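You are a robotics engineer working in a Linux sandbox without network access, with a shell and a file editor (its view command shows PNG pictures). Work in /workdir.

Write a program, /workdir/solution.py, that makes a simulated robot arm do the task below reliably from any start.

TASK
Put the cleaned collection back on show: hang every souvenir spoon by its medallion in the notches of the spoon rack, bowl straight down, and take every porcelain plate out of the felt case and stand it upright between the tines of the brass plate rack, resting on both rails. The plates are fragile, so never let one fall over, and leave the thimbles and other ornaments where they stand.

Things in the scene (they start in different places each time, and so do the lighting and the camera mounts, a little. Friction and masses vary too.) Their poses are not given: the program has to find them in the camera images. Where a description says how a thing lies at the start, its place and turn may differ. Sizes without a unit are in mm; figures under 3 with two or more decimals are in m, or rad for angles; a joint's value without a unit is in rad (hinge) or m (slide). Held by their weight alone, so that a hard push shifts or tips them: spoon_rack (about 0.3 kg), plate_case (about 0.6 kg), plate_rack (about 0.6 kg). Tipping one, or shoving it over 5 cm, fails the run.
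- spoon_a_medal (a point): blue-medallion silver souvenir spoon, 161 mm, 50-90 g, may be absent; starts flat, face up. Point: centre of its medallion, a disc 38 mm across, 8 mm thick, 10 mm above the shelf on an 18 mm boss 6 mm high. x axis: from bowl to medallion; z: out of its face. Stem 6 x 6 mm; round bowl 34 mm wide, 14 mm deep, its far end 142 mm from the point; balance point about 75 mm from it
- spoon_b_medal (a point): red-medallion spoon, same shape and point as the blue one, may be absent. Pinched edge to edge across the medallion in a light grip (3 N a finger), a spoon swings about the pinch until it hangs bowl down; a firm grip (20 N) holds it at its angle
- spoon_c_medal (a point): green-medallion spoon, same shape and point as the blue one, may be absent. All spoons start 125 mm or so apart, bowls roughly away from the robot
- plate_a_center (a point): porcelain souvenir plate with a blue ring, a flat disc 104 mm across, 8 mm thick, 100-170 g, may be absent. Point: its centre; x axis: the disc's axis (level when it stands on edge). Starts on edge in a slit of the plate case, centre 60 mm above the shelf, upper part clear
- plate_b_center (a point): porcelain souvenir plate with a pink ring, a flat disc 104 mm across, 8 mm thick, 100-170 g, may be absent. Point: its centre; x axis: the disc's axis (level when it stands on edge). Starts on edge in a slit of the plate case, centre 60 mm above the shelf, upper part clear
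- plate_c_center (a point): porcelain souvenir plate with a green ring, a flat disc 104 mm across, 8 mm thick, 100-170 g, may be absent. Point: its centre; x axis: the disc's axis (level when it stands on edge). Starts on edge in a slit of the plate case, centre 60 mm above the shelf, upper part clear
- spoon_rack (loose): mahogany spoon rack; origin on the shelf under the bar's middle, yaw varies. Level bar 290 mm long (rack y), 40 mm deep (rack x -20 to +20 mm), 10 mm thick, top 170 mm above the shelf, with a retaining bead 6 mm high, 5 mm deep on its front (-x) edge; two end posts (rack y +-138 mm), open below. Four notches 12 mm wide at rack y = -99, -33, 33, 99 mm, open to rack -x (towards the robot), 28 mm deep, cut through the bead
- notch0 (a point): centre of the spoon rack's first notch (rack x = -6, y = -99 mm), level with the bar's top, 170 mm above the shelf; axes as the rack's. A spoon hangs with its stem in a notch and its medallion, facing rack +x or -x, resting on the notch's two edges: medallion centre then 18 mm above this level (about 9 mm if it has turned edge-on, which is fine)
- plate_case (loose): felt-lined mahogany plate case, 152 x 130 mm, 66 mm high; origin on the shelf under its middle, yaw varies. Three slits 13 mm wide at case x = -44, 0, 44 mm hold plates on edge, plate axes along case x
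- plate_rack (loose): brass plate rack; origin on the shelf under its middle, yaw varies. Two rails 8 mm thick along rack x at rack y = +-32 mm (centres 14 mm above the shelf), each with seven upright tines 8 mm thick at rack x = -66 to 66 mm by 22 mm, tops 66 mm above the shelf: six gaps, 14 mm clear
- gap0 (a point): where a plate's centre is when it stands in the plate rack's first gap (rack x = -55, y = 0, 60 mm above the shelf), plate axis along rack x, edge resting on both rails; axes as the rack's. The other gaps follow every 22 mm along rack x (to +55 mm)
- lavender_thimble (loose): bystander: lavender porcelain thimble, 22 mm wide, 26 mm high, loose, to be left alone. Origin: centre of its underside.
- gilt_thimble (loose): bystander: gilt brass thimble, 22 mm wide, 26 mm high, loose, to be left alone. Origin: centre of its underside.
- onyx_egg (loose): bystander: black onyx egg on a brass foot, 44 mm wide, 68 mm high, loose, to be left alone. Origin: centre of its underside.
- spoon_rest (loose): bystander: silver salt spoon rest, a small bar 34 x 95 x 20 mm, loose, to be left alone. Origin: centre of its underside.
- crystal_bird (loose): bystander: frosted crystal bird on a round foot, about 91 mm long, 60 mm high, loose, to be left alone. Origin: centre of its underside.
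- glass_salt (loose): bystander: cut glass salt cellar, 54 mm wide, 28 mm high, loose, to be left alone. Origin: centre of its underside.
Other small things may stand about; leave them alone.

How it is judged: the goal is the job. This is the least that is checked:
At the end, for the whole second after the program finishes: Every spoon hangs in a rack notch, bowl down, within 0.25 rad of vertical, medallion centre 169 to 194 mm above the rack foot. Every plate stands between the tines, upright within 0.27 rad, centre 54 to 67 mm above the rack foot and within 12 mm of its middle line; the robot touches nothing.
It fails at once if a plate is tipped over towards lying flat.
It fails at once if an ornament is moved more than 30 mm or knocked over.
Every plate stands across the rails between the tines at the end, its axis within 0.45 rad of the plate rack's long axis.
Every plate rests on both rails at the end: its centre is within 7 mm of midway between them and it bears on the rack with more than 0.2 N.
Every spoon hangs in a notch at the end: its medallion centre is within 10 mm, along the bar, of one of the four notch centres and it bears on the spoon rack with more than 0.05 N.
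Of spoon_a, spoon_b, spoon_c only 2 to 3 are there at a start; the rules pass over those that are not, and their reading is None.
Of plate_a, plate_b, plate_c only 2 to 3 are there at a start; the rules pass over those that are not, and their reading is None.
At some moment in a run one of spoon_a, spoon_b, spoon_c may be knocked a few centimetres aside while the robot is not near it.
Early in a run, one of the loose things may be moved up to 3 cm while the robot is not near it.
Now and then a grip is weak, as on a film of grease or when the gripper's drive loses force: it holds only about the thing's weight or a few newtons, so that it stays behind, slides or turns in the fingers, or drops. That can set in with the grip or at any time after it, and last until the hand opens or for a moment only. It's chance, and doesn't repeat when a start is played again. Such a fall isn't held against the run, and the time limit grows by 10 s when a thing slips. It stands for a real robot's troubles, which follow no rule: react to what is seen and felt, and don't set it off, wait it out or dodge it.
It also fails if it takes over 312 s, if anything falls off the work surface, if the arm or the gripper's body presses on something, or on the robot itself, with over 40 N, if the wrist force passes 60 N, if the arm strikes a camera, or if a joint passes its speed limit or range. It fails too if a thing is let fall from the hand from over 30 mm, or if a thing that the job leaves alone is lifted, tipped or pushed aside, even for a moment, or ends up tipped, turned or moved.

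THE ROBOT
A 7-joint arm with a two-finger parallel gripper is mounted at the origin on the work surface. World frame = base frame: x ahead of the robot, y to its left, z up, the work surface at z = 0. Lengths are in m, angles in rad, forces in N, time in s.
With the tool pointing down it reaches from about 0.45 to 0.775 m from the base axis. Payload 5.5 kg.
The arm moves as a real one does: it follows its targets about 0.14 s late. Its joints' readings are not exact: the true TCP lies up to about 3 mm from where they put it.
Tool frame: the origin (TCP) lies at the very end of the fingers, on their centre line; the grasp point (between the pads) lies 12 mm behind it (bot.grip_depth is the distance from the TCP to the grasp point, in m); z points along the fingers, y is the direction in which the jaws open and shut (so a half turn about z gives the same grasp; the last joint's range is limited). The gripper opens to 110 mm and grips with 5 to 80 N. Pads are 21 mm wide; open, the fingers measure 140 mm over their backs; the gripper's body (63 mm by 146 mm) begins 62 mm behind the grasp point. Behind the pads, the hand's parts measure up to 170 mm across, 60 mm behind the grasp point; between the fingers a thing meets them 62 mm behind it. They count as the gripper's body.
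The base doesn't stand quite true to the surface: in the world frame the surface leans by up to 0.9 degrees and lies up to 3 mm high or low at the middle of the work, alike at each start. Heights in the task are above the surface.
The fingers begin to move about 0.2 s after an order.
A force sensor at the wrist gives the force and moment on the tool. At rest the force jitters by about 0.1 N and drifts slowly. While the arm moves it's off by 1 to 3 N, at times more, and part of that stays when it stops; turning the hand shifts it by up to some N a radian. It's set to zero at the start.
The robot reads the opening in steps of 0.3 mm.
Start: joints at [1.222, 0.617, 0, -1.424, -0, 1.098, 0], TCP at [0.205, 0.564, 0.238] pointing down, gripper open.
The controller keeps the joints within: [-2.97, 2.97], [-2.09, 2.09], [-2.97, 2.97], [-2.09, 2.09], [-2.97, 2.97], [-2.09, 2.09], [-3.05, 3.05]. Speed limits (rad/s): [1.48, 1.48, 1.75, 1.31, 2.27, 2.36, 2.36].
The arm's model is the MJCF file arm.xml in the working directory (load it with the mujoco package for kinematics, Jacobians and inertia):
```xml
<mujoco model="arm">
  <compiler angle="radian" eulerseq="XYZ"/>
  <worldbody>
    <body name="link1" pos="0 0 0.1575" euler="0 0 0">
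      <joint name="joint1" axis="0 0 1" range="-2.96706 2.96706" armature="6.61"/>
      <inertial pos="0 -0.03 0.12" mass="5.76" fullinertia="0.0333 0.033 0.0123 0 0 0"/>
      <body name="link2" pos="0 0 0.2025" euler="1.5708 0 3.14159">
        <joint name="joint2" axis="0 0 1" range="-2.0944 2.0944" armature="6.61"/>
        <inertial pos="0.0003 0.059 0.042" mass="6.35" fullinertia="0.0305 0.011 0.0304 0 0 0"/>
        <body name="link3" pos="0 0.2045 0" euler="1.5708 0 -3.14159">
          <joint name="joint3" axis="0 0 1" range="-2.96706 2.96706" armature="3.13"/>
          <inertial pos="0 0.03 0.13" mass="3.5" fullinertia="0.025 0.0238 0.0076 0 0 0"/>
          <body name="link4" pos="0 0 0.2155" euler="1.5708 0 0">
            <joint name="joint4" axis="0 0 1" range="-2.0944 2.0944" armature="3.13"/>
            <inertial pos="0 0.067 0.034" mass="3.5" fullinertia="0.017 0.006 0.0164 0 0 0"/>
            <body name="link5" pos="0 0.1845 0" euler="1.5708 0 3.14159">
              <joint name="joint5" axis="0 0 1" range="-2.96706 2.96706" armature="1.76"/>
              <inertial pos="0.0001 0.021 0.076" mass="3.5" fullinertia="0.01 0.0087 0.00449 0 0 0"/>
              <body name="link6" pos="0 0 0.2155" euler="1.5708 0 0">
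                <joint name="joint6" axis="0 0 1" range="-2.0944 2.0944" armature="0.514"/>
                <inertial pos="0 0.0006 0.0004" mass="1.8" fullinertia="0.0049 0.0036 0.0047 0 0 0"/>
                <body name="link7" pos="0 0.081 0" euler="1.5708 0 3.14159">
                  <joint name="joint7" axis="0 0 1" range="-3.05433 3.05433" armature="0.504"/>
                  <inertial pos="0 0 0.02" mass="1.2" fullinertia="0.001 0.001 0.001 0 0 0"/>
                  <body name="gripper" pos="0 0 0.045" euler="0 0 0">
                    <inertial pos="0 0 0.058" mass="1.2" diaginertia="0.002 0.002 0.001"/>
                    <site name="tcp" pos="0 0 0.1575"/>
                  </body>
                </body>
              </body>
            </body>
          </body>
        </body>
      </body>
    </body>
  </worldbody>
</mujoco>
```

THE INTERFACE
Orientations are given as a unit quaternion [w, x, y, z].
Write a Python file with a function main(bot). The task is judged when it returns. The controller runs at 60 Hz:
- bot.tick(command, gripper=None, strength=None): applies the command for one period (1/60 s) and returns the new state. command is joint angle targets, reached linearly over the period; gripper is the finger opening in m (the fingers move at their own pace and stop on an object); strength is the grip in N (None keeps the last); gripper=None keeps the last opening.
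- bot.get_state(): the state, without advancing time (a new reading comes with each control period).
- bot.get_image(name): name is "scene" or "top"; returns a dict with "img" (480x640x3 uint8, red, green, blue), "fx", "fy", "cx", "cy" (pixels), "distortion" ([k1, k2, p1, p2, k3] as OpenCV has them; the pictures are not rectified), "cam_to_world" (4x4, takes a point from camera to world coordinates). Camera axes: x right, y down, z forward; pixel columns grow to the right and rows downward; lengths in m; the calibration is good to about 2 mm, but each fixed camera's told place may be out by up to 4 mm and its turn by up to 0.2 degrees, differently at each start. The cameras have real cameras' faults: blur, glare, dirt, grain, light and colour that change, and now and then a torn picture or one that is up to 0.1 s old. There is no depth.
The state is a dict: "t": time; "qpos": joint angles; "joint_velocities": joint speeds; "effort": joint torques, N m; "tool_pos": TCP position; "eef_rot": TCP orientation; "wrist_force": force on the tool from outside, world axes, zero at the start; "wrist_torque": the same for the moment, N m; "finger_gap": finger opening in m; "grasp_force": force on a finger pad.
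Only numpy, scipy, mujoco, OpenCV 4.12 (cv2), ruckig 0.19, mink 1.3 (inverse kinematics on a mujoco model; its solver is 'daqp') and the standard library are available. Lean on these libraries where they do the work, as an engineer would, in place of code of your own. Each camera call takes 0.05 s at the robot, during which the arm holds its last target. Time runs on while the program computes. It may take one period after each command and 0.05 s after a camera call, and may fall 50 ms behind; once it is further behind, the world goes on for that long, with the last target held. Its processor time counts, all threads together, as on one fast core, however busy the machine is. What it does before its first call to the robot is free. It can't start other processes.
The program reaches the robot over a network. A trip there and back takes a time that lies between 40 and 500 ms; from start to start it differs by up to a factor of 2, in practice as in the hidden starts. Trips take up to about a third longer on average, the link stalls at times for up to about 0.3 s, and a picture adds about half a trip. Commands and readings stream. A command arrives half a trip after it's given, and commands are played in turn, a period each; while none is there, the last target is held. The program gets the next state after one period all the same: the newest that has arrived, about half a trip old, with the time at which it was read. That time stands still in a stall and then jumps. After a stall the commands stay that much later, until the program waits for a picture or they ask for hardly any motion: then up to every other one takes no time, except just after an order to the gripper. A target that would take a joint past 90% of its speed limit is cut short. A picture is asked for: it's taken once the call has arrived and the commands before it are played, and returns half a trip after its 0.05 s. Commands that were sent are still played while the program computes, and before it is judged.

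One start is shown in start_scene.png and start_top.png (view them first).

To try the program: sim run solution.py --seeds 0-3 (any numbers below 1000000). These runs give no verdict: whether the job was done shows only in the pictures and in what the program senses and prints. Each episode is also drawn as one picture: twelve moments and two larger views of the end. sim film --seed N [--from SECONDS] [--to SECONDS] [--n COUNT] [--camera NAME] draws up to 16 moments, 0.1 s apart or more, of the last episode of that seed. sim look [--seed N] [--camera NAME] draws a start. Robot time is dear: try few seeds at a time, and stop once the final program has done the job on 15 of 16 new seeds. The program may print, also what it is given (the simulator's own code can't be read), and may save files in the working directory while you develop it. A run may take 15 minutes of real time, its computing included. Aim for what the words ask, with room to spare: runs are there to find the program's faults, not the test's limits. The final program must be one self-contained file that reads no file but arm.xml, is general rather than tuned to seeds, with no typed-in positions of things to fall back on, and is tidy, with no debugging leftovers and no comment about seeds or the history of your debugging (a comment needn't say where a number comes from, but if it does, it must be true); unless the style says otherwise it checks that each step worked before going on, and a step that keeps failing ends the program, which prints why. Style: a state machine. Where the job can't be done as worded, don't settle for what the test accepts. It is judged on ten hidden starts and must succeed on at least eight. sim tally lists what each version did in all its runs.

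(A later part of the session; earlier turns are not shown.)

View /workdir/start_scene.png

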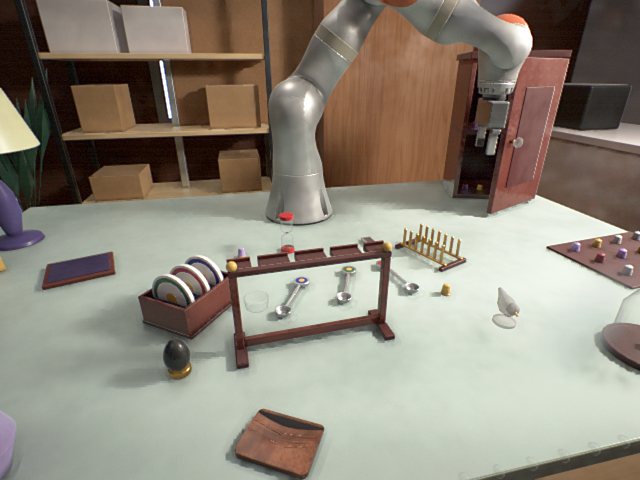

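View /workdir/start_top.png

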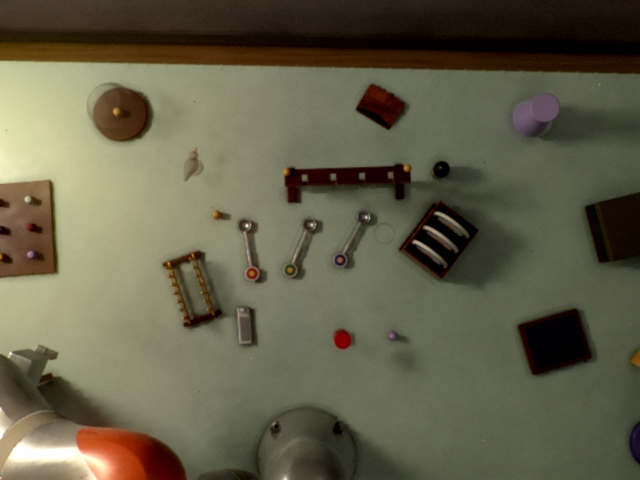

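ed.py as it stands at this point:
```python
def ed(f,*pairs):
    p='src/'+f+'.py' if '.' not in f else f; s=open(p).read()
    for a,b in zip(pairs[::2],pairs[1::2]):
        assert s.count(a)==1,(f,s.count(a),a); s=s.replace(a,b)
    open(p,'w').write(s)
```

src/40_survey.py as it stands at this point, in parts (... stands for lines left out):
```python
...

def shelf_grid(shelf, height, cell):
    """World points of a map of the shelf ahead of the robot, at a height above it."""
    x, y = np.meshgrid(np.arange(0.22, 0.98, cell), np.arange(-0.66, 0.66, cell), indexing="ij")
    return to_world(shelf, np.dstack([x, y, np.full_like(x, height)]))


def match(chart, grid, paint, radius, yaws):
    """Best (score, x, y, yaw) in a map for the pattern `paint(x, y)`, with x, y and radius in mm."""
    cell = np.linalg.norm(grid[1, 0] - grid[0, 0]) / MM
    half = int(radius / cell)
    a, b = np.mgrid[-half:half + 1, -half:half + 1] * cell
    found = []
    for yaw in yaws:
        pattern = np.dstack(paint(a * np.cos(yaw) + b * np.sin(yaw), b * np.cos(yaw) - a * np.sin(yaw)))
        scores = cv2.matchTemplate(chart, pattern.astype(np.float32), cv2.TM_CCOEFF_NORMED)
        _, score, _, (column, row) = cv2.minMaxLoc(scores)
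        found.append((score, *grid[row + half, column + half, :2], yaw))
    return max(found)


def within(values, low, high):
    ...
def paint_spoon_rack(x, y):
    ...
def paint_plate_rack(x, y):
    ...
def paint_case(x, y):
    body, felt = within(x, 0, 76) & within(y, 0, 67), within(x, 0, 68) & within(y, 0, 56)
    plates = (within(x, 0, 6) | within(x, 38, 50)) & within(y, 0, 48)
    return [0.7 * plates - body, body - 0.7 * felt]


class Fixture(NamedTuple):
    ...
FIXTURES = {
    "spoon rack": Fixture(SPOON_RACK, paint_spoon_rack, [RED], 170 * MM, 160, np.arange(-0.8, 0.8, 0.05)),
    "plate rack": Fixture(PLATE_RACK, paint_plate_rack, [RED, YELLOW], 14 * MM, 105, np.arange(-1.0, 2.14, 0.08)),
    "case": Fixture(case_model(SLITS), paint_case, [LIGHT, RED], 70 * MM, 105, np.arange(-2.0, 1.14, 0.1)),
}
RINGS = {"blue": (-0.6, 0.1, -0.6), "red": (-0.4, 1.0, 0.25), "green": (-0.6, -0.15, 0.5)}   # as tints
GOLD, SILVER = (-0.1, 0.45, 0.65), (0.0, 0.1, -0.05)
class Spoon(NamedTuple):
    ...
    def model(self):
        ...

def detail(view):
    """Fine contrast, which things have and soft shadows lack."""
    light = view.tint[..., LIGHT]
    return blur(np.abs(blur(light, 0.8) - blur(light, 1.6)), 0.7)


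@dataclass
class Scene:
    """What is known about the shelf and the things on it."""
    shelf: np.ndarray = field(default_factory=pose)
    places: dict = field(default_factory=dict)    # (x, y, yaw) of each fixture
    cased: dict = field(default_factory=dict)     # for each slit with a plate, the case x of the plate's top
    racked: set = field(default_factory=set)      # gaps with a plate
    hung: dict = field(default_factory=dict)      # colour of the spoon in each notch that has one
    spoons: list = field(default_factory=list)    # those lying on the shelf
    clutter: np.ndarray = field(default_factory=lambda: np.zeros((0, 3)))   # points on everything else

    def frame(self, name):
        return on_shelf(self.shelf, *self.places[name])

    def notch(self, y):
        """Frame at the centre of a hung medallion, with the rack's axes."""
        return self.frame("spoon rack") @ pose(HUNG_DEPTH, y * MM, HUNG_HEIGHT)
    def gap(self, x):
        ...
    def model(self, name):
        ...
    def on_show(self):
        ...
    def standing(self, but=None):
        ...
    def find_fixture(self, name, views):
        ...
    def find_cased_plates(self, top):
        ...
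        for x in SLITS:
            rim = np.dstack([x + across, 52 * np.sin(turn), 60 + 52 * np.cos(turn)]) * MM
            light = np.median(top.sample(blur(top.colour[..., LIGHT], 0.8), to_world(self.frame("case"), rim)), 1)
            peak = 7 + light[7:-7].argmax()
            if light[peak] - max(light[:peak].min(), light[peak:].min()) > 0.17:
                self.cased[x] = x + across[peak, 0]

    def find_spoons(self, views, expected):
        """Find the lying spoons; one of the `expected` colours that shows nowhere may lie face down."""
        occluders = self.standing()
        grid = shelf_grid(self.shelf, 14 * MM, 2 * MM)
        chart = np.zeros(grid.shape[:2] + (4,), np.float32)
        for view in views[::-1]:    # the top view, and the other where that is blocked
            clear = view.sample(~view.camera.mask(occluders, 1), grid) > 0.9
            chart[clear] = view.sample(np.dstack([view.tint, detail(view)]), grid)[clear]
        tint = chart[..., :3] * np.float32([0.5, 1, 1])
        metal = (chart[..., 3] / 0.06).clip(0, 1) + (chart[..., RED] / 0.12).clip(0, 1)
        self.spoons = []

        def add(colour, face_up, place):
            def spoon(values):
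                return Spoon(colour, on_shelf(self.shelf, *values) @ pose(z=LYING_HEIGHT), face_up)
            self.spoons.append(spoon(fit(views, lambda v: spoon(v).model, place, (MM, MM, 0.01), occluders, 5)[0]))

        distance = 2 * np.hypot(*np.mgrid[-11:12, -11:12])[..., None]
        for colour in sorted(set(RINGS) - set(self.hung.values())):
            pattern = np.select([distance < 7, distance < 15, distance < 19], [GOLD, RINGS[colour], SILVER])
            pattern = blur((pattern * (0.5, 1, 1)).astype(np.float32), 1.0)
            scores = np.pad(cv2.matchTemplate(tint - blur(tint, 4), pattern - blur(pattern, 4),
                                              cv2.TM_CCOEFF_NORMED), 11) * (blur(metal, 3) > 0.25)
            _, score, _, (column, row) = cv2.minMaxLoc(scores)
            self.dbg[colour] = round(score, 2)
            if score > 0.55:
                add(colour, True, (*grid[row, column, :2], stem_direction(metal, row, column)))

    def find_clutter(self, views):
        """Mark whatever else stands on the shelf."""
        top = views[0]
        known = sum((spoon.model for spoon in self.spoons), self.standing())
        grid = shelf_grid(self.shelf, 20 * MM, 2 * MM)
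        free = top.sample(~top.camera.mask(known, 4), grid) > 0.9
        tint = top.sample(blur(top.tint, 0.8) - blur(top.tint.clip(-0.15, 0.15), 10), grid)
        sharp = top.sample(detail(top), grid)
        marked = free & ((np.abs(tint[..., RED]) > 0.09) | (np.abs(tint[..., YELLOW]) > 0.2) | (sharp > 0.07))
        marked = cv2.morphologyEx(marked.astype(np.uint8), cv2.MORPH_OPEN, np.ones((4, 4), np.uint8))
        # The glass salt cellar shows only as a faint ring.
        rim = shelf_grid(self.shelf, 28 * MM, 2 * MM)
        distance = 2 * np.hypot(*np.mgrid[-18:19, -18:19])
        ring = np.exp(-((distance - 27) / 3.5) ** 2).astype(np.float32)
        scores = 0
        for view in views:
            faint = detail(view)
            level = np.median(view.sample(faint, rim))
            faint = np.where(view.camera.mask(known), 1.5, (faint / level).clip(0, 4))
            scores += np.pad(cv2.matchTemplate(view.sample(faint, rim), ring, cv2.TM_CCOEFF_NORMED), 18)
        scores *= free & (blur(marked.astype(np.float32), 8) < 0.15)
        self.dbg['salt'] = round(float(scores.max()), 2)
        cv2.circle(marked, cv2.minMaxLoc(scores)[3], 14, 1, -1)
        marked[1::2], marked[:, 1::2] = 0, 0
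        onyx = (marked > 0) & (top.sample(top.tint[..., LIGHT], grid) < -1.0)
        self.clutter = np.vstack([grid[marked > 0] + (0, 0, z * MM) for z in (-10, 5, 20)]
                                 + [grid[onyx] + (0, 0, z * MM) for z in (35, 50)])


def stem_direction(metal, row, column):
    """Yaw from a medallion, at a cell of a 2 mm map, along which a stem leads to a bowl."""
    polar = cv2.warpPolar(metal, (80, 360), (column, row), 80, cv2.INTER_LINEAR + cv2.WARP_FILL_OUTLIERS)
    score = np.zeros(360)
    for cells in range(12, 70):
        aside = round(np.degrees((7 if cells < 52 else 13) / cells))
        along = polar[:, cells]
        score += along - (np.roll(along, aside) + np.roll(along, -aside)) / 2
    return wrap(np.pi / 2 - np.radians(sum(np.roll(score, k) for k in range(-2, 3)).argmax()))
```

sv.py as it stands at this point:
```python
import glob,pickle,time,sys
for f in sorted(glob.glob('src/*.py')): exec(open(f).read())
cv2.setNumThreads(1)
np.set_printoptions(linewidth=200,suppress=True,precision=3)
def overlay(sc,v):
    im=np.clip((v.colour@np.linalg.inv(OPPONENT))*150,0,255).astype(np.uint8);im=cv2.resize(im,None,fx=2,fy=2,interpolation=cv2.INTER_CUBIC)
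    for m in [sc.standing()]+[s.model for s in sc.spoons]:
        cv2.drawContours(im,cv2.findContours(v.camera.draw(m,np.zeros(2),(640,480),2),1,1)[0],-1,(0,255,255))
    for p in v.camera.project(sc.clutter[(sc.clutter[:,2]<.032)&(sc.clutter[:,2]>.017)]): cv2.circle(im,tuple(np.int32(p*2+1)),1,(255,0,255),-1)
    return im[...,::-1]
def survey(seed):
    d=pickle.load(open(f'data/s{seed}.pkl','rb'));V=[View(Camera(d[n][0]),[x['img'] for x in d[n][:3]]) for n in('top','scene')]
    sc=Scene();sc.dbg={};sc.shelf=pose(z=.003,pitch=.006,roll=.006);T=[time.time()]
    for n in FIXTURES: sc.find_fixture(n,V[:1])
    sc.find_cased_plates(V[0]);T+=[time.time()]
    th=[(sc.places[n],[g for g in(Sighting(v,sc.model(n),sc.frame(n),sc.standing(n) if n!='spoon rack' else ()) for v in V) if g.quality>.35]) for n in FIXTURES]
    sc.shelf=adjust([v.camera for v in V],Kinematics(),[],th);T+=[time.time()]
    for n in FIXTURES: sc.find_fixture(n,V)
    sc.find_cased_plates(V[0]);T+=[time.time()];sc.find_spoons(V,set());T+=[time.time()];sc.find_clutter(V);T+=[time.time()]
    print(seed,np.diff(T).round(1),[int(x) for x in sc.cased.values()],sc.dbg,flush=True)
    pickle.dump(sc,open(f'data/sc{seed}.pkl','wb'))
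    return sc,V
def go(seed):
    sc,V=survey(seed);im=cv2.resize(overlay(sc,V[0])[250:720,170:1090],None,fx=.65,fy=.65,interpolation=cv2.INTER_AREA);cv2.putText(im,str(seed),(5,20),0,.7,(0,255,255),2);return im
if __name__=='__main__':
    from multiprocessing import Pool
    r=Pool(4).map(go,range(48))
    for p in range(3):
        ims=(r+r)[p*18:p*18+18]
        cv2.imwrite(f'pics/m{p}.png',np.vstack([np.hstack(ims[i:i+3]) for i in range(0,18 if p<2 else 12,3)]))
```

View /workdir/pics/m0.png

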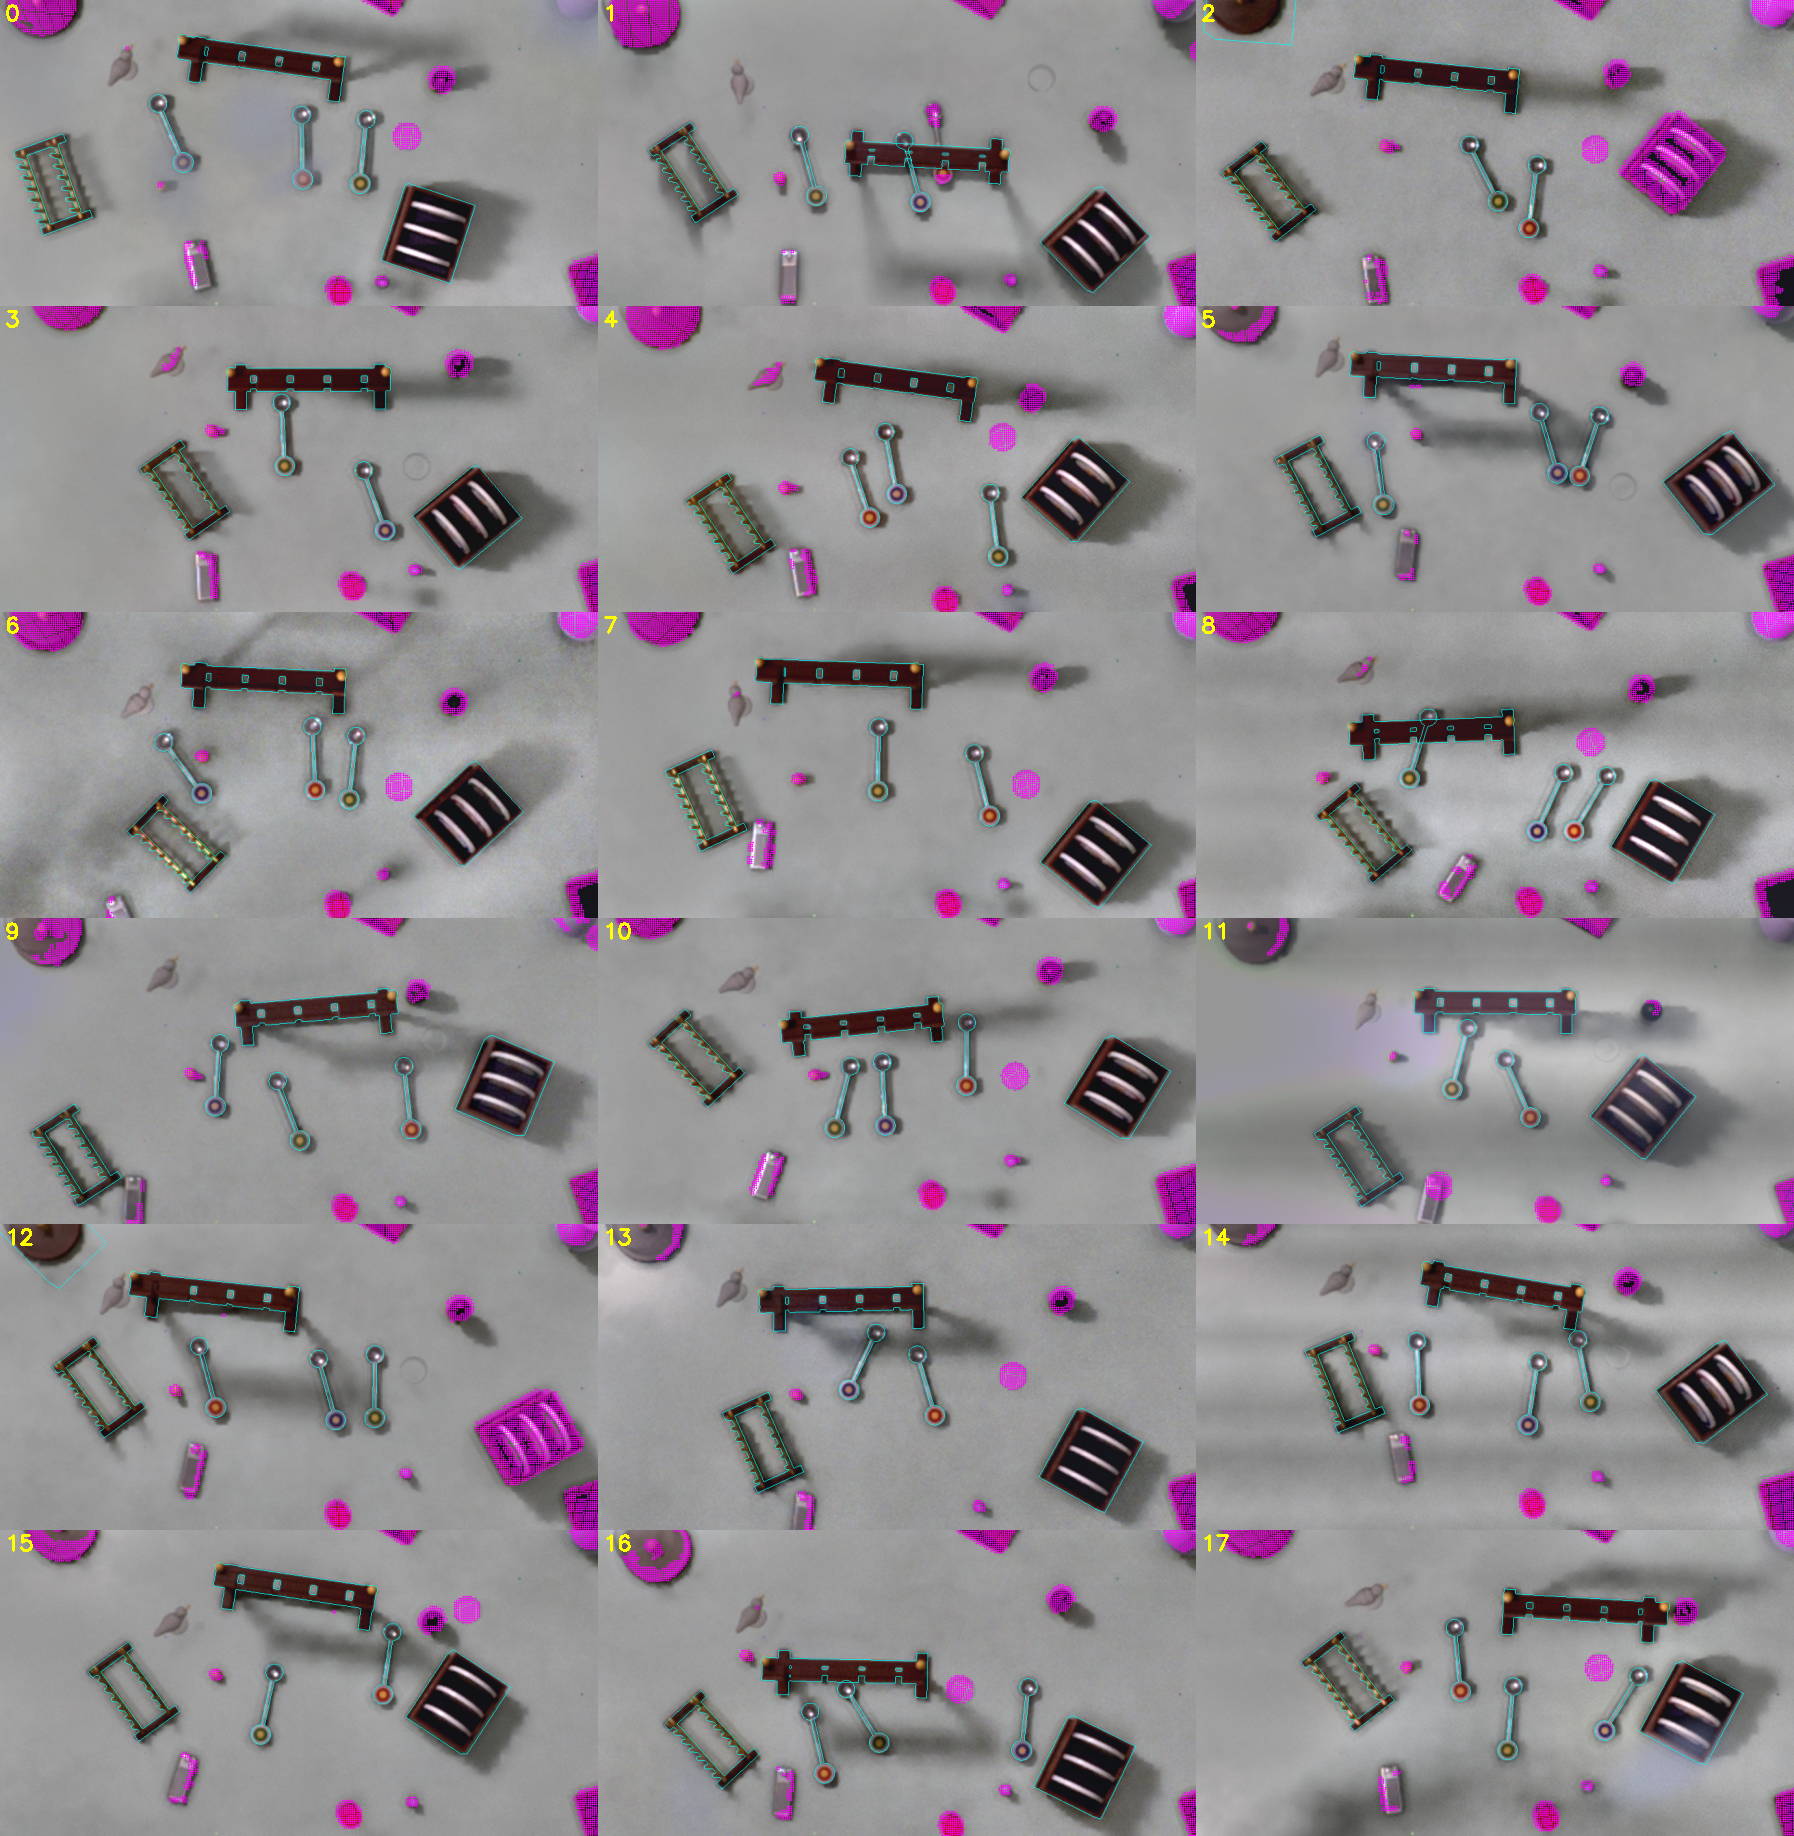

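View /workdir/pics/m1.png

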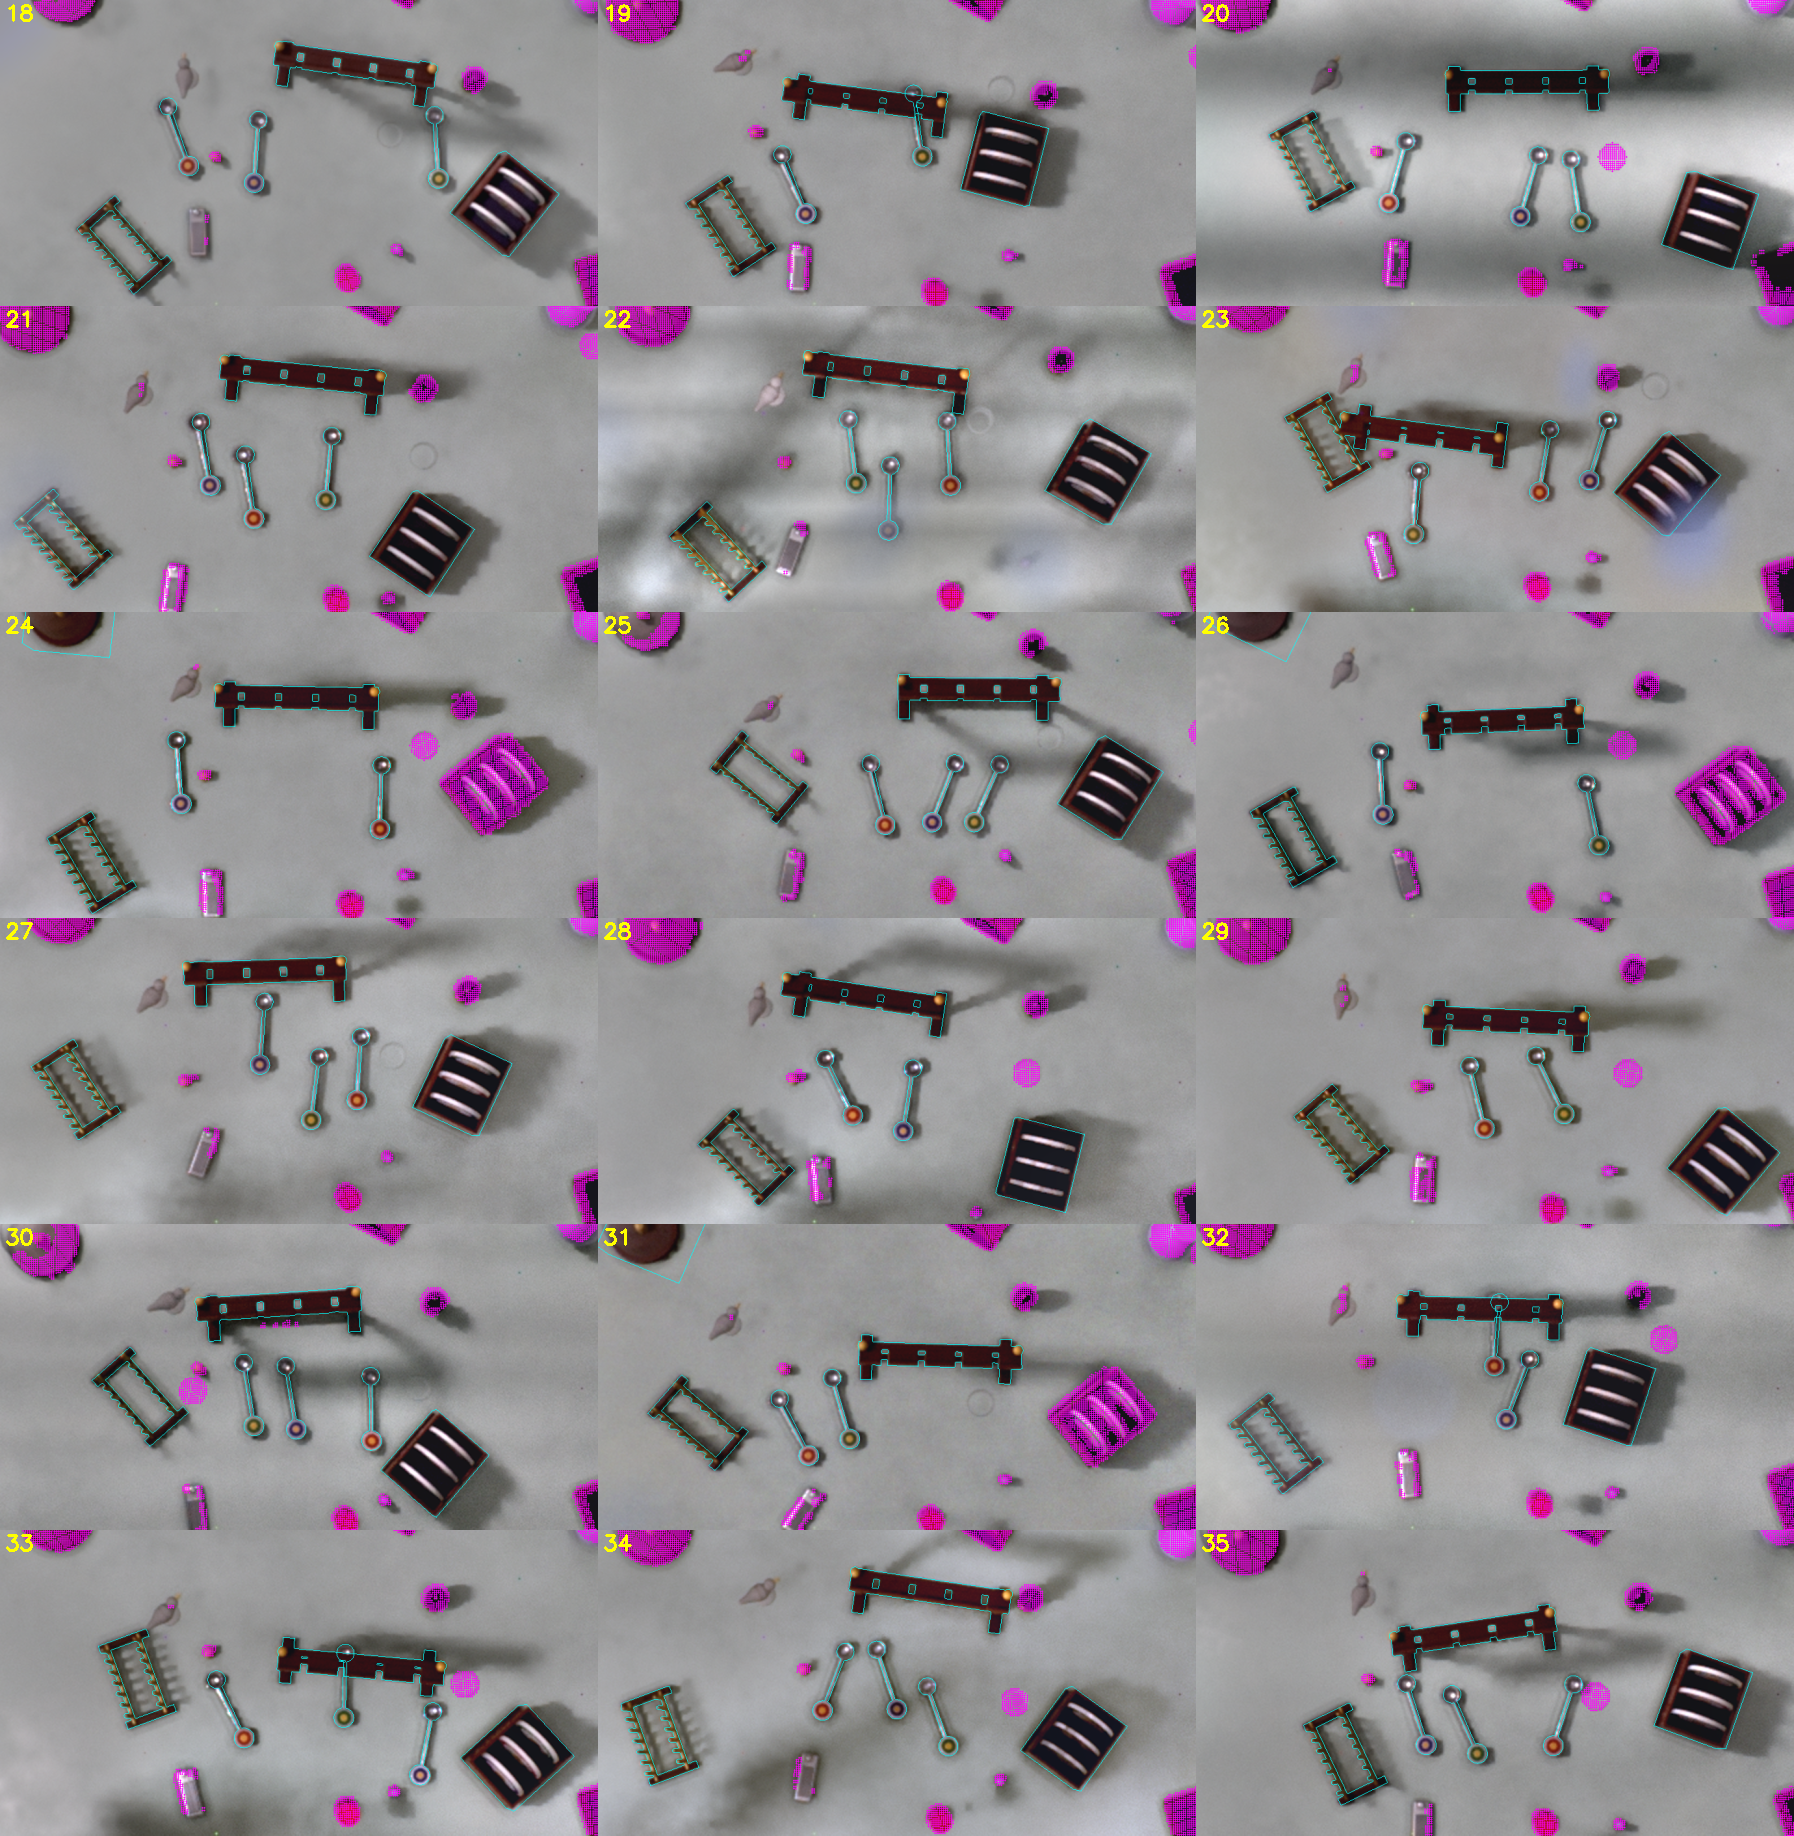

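```bash
cd /workdir; export OMP_NUM_THREADS=1 OPENBLAS_NUM_THREADS=1; python - <<'E'
from ed import ed
s=open('src/40_survey.py').read()
a=s.index("    def find_spoons");b=s.index("    def find_clutter")
s=s[:a]+'''    def find_spoons(self, views, expected):
        """Find the lying spoons; one of the `expected` colours that shows nowhere may lie face down."""
        occluders = self.standing()
        chart = SpoonChart(views, self.shelf, occluders)
        self.spoons = []

        def add(colour, face_up, place):
            def spoon(values):
                return Spoon(colour, on_shelf(self.shelf, *values) @ pose(z=LYING_HEIGHT), face_up)
            self.spoons.append(spoon(fit(views, lambda v: spoon(v).model, place, (MM, MM, 0.01), occluders, 5)[0]))
            chart.strike_out(self.spoons[-1].frame)

        missing = set(RINGS) - set(self.hung.values())
        while missing:
            score, *place, colour = max((*chart.face_up(colour), colour) for colour in missing)
            self.dbg[colour] = round(float(score), 2)  #DBG
            if score < 0.78:
                break
            add(colour, True, place)
            missing.remove(colour)
        for colour in sorted(missing & expected):
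            score, *place = chart.face_down()
            self.dbg['down'] = round(float(score), 2)  #DBG
            if score > 0.55:
                add(colour, False, place)

'''+s[b:s.index("def stem_direction")]
s=s.replace("@dataclass\nclass Scene",'''class SpoonChart:
    """A map at the height of a lying spoon's face: the top view, and the other view where that is blocked."""

    def __init__(self, views, shelf, occluders):
        self.grid = shelf_grid(shelf, 14 * MM, 2 * MM)
        chart = np.zeros(self.grid.shape[:2] + (4,), np.float32)
        seen = np.zeros(self.grid.shape[:2], np.float32)
        for view in views[::-1]:
            clear = view.sample(~view.camera.mask(occluders, 1), self.grid) > 0.9
            chart[clear], seen[clear] = view.sample(np.dstack([view.tint, detail(view)]), self.grid)[clear], 1
        self.light = chart[..., LIGHT].copy()
        self.metal = ((chart[..., 3] / 0.06).clip(0, 1) + (chart[..., RED] / 0.12).clip(0, 1)) / 2
        self.open = in_reach(self.grid) & (blur(self.metal, 3) > 0.15)
        self.rings = {colour: self.ring_scores(chart[..., :3], seen, ring) for colour, ring in RINGS.items()}

    @staticmethod
    def ring_scores(tint, seen, ring):
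        """Correlation with a medallion's face, over as much of it as is seen."""
        distance = 2 * np.hypot(*np.mgrid[-11:12, -11:12])
        pattern = blur(np.select([distance[..., None] < 7, distance[..., None] < 15], [GOLD, ring], SILVER), 1.0)
        window = (distance < 18).astype(float)
        area = cv2.filter2D(seen, -1, window).clip(1)
        shared, chart_power, pattern_power = 0, 0.01, 0.01
        for channel, weight in enumerate((0.5, 1, 1)):
            a, b = weight * tint[..., channel], weight * pattern[..., channel] * window
            sum_a, sum_b = cv2.filter2D(a, -1, window), cv2.filter2D(seen, -1, b)
            shared += cv2.filter2D(a, -1, b) - sum_a * sum_b / area
            chart_power += np.abs(cv2.filter2D(a * a, -1, window) - sum_a ** 2 / area)
            pattern_power += np.abs(cv2.filter2D(seen, -1, b * b) - sum_b ** 2 / area)
        return shared / np.sqrt(chart_power * pattern_power) * (area > 0.35 * window.sum())

    def stem(self, row, column):
        """How clearly a stem leads from a cell to a bowl, and along which yaw."""
        polar = cv2.warpPolar(self.metal, (80, 360), (column, row), 80, cv2.INTER_LINEAR + cv2.WARP_FILL_OUTLIERS)
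        ridges = []
        for cells in range(12, 70):
            aside = round(np.degrees((7 if cells < 52 else 13) / cells))
            along = polar[:, cells]
            ridges.append(along - (np.roll(along, aside) + np.roll(along, -aside)) / 2)
        score = np.mean([np.roll(np.mean(ridges, axis=0), k) for k in range(-2, 3)], axis=0)
        return score.max(), wrap(np.pi / 2 - np.radians(score.argmax()))

    def face_up(self, colour):
        """Best (score, x, y, yaw) for a spoon that shows its medallion's face."""
        scores, found = (self.rings[colour] * self.open).astype(np.float32), []
        for _ in range(3):
            _, ring, _, (column, row) = cv2.minMaxLoc(scores)
            stem, yaw = self.stem(row, column)
            found.append((ring - max(0.0, 0.25 - stem), *self.grid[row, column, :2], yaw))
            cv2.circle(scores, (column, row), 8, 0, -1)
        return max(found)

    def face_down(self):
        """Best (score, x, y, yaw) for a spoon's outline."""
        def paint(x, y):
            return [(np.hypot(np.abs(x) - 62.5, y) < 20) | (within(x, 0, 62) & within(y, 0, 7))]
        score, x, y, yaw = match(self.metal, self.grid, paint, 90, np.arange(-np.pi / 2, np.pi / 2, 0.06))
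        return score, x - 62.5 * MM * np.cos(yaw), y - 62.5 * MM * np.sin(yaw), yaw

    def strike_out(self, frame):
        x, y, _ = np.moveaxis(to_local(frame, self.grid) / MM, -1, 0)
        taken = within(x - 62, 0, 82) & within(y, 0, 18)
        self.open[taken], self.metal[taken] = False, 0


@dataclass
class Scene''')
open('src/40_survey.py','w').write(s)
ed('40_survey','def match(','''def in_reach(grid):
    return within(np.hypot(grid[..., 0], grid[..., 1]), 0.33, 0.86)


def match(''','''        _, score, _, (column, row) = cv2.minMaxLoc(scores)
        found.append((score, *grid[row + half''','''        _, score, _, (column, row) = cv2.minMaxLoc(scores * allowed)
        found.append((score, *grid[row + half''','''    found = []
    for yaw in yaws''','''    allowed, found = in_reach(grid)[half:-half, half:-half], []
    for yaw in yaws''','0.7 * plates - body','1.2 * plates - body',
'''(np.abs(tint[..., RED]) > 0.09) | (np.abs(tint[..., YELLOW]) > 0.2) | (sharp > 0.07))
        marked = cv2.morphologyEx(marked.astype(np.uint8), cv2.MORPH_OPEN, np.ones((4, 4), np.uint8))
''','''(tint[..., RED] > 0.045) | (np.abs(tint[..., YELLOW]) > 0.2) | (sharp > 0.05))
        marked = cv2.morphologyEx(marked.astype(np.uint8), cv2.MORPH_OPEN, np.ones((4, 4), np.uint8))
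        marked = cv2.morphologyEx(marked, cv2.MORPH_CLOSE, np.ones((9, 9), np.uint8))
''','scores *= free & (blur(marked.astype(np.float32), 8) < 0.15)','scores *= free & in_reach(rim) & (cv2.blur(marked.astype(np.float32), (35, 35)) < 0.08)',
"2)\n        cv2.circle(marked","2)  #DBG\n        cv2.circle(marked",
"    def frame(self, name):","    dbg: dict = field(default_factory=dict)  #DBG\n    def frame(self, name):")
E
python sv.py | sort -n; python - <<'E'
from sv import *
import __main__; __main__.Scene=Scene;__main__.Spoon=Spoon
acc={}
for seed in range(24):
    sc=pickle.load(open(f'data/sc{seed}.pkl','rb'));d=pickle.load(open(f'data/s{seed}.pkl','rb'))['top'];v=View(Camera(d[0]),[x['img'] for x in d[:3]])
    ch=SpoonChart([v],sc.shelf,[]);t=v.sample(v.tint,ch.grid);D=2*np.hypot(*np.mgrid[-11:12,-11:12])
    for s in sc.spoons:
        _,q,_,(c,r)=cv2.minMaxLoc(ch.rings[s.colour]*ch.open);p=t[r-11:r+12,c-11:c+12]
        acc.setdefault(s.colour,[]).append([p[(D>=a)&(D<a+2)].mean(0) for a in range(0,22,2)])
for k,v in acc.items(): print(k,'\n',np.median(v,0).T.round(2))
E
```

View /workdir/pics/m2.png

```text
0 [1.2 1.1 0.6 0.6 0.1] [-44, 0, 42] {'blue': 0.87, 'green': 0.86, 'red': 0.75, 'salt': 0.81}
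1 [0.9 0.9 0.6 0.6 0.1] [-46, -3, 41] {'red': 0.9, 'green': 0.86, 'blue': 0.84, 'salt': 0.97}
2 [0.8 0.9 0.7 0.5 0.1] [-45, 0, 45] {'red': 0.89, 'green': 0.84, 'blue': 0.39, 'salt': 0.91}
3 [0.9 1.  0.6 0.6 0.1] [-44, 0, 43] {'blue': 0.86, 'green': 0.82, 'red': 0.51, 'salt': 0.91}
4 [0.8 0.8 0.6 0.6 0.1] [-45, 0, 43] {'red': 0.84, 'green': 0.82, 'blue': 0.78, 'salt': 1.04}
5 [0.8 0.8 0.6 0.6 0.1] [-45, 0, 44] {'blue': 0.92, 'red': 0.9, 'green': 0.88, 'salt': 0.91}
6 [1.  0.8 0.5 0.6 0.1] [-46, -2, 44] {'red': 0.86, 'green': 0.84, 'blue': 0.77, 'salt': 0.87}
7 [0.9 0.8 0.5 0.5 0.1] [-45, 0, 43] {'red': 0.84, 'green': 0.82, 'blue': 0.5, 'salt': 0.99}
8 [0.8 0.8 0.5 0.6 0.1] [-44, 0, 43] {'red': 0.88, 'blue': 0.84, 'green': 0.83, 'salt': 0.65}
9 [1.2 1.3 0.7 0.7 0.1] [-44, -1, 43] {'red': 0.9, 'green': 0.9, 'blue': 0.81, 'salt': 0.51}
10 [1.  1.  0.6 0.6 0.1] [-45, 0, 44] {'red': 0.88, 'green': 0.86, 'blue': 0.84, 'salt': 1.01}
11 [0.8 0.9 0.6 0.5 0.1] [-44, -2, 43] {'red': 0.89, 'green': 0.87, 'blue': 0.3, 'salt': 0.53}
12 [0.8 0.9 0.6 0.6 0.1] [-50, -5, 39] {'blue': 0.87, 'green': 0.86, 'red': 0.84, 'salt': 0.94}
13 [0.8 1.  0.5 0.5 0.1] [-44, 0, 44] {'red': 0.87, 'blue': 0.79, 'green': 0.49, 'salt': 0.99}
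14 [0.9 1.1 0.6 0.6 0.1] [-45, 1, 43] {'green': 0.87, 'red': 0.85, 'blue': 0.82, 'salt': 0.64}
15 [0.8 1.1 0.5 0.5 0.1] [-44, -1, 43] {'red': 0.86, 'green': 0.84, 'blue': 0.39, 'salt': 0.91}
16 [0.8 0.9 0.6 0.6 0.1] [-45, 0, 45] {'red': 0.86, 'blue': 0.82, 'green': 0.82, 'salt': 0.6}
17 [1.  1.3 0.5 0.6 0.1] [-45, 1, 44] {'red': 0.85, 'green': 0.84, 'blue': 0.84, 'salt': 0.91}
18 [0.8 1.  0.7 0.6 0.1] [-43, 0, 43] {'red': 0.87, 'green': 0.85, 'blue': 0.83, 'salt': 0.91}
19 [0.8 0.9 0.6 0.5 0.1] [-45, -1, 42] {'green': 0.83, 'blue': 0.81, 'red': 0.46, 'salt': 0.53}
20 [0.8 0.9 0.6 0.7 0.1] [-45, 0, 44] {'green': 0.88, 'red': 0.86, 'blue': 0.86, 'salt': 0.83}
21 [0.8 0.9 0.6 0.5 0.1] [-44, -1, 43] {'red': 0.83, 'green': 0.83, 'blue': 0.75, 'salt': 0.98}
22 [0.8 1.  0.6 0.6 0.1] [-44, 0, 44] {'red': 0.88, 'green': 0.85, 'blue': 0.78, 'salt': 0.78}
23 [1.2 1.1 0.7 0.6 0.1] [-46, -1, 43] {'red': 0.89, 'blue': 0.82, 'green': 0.79, 'salt': 1.03}
24 [0.8 1.1 0.6 0.5 0.1] [-44, -2, 43] {'red': 0.9, 'blue': 0.77, 'salt': 1.01}
25 [0.8 1.1 0.6 0.6 0.1] [-44, 1, 44] {'red': 0.86, 'green': 0.84, 'blue': 0.79, 'salt': 0.5}
26 [0.9 1.1 0.8 0.7 0.2] [-44, -1, 42] {'green': 0.89, 'blue': 0.86, 'red': 0.4, 'salt': 0.51}
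27 [0.8 1.  0.6 0.6 0.1] [-44, 0, 43] {'red': 0.88, 'blue': 0.85, 'green': 0.81, 'salt': 0.51}
28 [0.9 0.9 0.5 0.5 0.1] [-43, 0, 44] {'red': 0.87, 'blue': 0.84, 'green': 0.38, 'salt': 0.93}
29 [0.8 1.  0.5 0.5 0.1] [-44, 0, 44] {'green': 0.86, 'red': 0.86, 'blue': 0.45, 'salt': 1.03}
30 [0.8 1.  0.6 0.5 0.1] [-43, 0, 42] {'red': 0.88, 'green': 0.88, 'blue': 0.83, 'salt': 0.53}
31 [0.8 0.9 0.6 0.6 0.1] [-45, -2, 43] {'red': 0.85, 'green': 0.83, 'blue': 0.42, 'salt': 0.96}
32 [0.9 1.  0.6 0.6 0.1] [-44, -1, 44] {'red': 0.9, 'blue': 0.85, 'green': 0.46, 'salt': 0.61}
33 [0.8 1.  0.7 0.6 0.1] [-45, 0, 44] {'red': 0.86, 'green': 0.83, 'blue': 0.8, 'salt': 0.83}
34 [0.8 1.2 0.7 0.5 0.1] [-45, -1, 42] {'red': 0.89, 'green': 0.85, 'blue': 0.7, 'salt': 0.53}
35 [0.9 1.  0.6 0.7 0.1] [-43, -2, 43] {'red': 0.89, 'green': 0.86, 'blue': 0.81, 'salt': 0.84}
36 [0.8 1.1 0.7 0.6 0.1] [-45, -1, 44] {'red': 0.88, 'green': 0.85, 'blue': 0.84, 'salt': 0.87}
37 [0.9 0.8 0.6 0.6 0.1] [-44, 0, 44] {'red': 0.89, 'green': 0.84, 'blue': 0.42, 'salt': 0.59}
38 [1.  1.2 0.6 0.5 0.1] [-44, 0, 44] {'blue': 0.88, 'green': 0.84, 'red': 0.5, 'salt': 0.51}
39 [0.8 0.9 0.6 0.6 0.1] [-46, -1, 43] {'green': 0.88, 'blue': 0.85, 'red': 0.39, 'salt': 0.74}
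40 [0.8 1.  0.7 0.6 0.1] [-44, -1, 44] {'green': 0.84, 'red': 0.83, 'blue': 0.77, 'salt': 0.67}
41 [1.  1.  0.8 0.6 0.1] [-44, 1, 43] {'green': 0.86, 'blue': 0.72, 'salt': 0.94}
42 [0.9 1.4 0.9 0.8 0.2] [-45, -1, 44] {'red': 0.9, 'green': 0.83, 'blue': 0.79, 'salt': 0.7}
43 [1.1 1.2 0.9 0.7 0.2] [-45, 0, 43] {'red': 0.91, 'blue': 0.81, 'green': 0.54, 'salt': 0.76}
44 [1.1 1.4 0.8 0.6 0.1] [-43, -1, 44] {'green': 0.88, 'blue': 0.83, 'red': 0.46, 'salt': 0.71}
45 [1.  1.1 0.9 0.7 0.1] [-44, 0, 42] {'green': 0.87, 'red': 0.85, 'blue': 0.83, 'salt': 0.55}
46 [0.8 0.9 0.7 0.6 0.1] [-44, -2, 42] {'red': 0.88, 'blue': 0.87, 'green': 0.87, 'salt': 0.83}
47 [0.8 1.1 0.8 0.7 0.1] [-45, -2, 44] {'green': 0.9, 'red': 0.89, 'blue': 0.85, 'salt': 0.87}
blue 
 [[-0.17 -0.16 -0.22 -0.41 -0.71 -0.83 -0.57 -0.24 -0.11 -0.18 -0.32]
 [ 0.33  0.32  0.3   0.3   0.31  0.24  0.14  0.08  0.06  0.05  0.04]
 [ 0.42  0.32  0.12 -0.13 -0.39 -0.54 -0.42 -0.25 -0.14 -0.07 -0.02]]
green 
 [[-0.27 -0.26 -0.37 -0.6  -0.86 -0.9  -0.61 -0.28 -0.14 -0.21 -0.32]
 [ 0.3   0.28  0.22  0.15  0.05 -0.03 -0.04 -0.    0.02  0.04  0.04]
 [ 0.71  0.68  0.64  0.7   0.74  0.56  0.27  0.07  0.    0.    0.01]]
red 
 [[-0.26 -0.28 -0.37 -0.64 -0.95 -0.96 -0.62 -0.29 -0.13 -0.22 -0.35]
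 [ 0.42  0.44  0.54  0.72  0.95  0.99  0.71  0.39  0.2   0.12  0.07]
 [ 0.7   0.66  0.6   0.65  0.55  0.32  0.12 -0.01 -0.04 -0.02  0.  ]]
```

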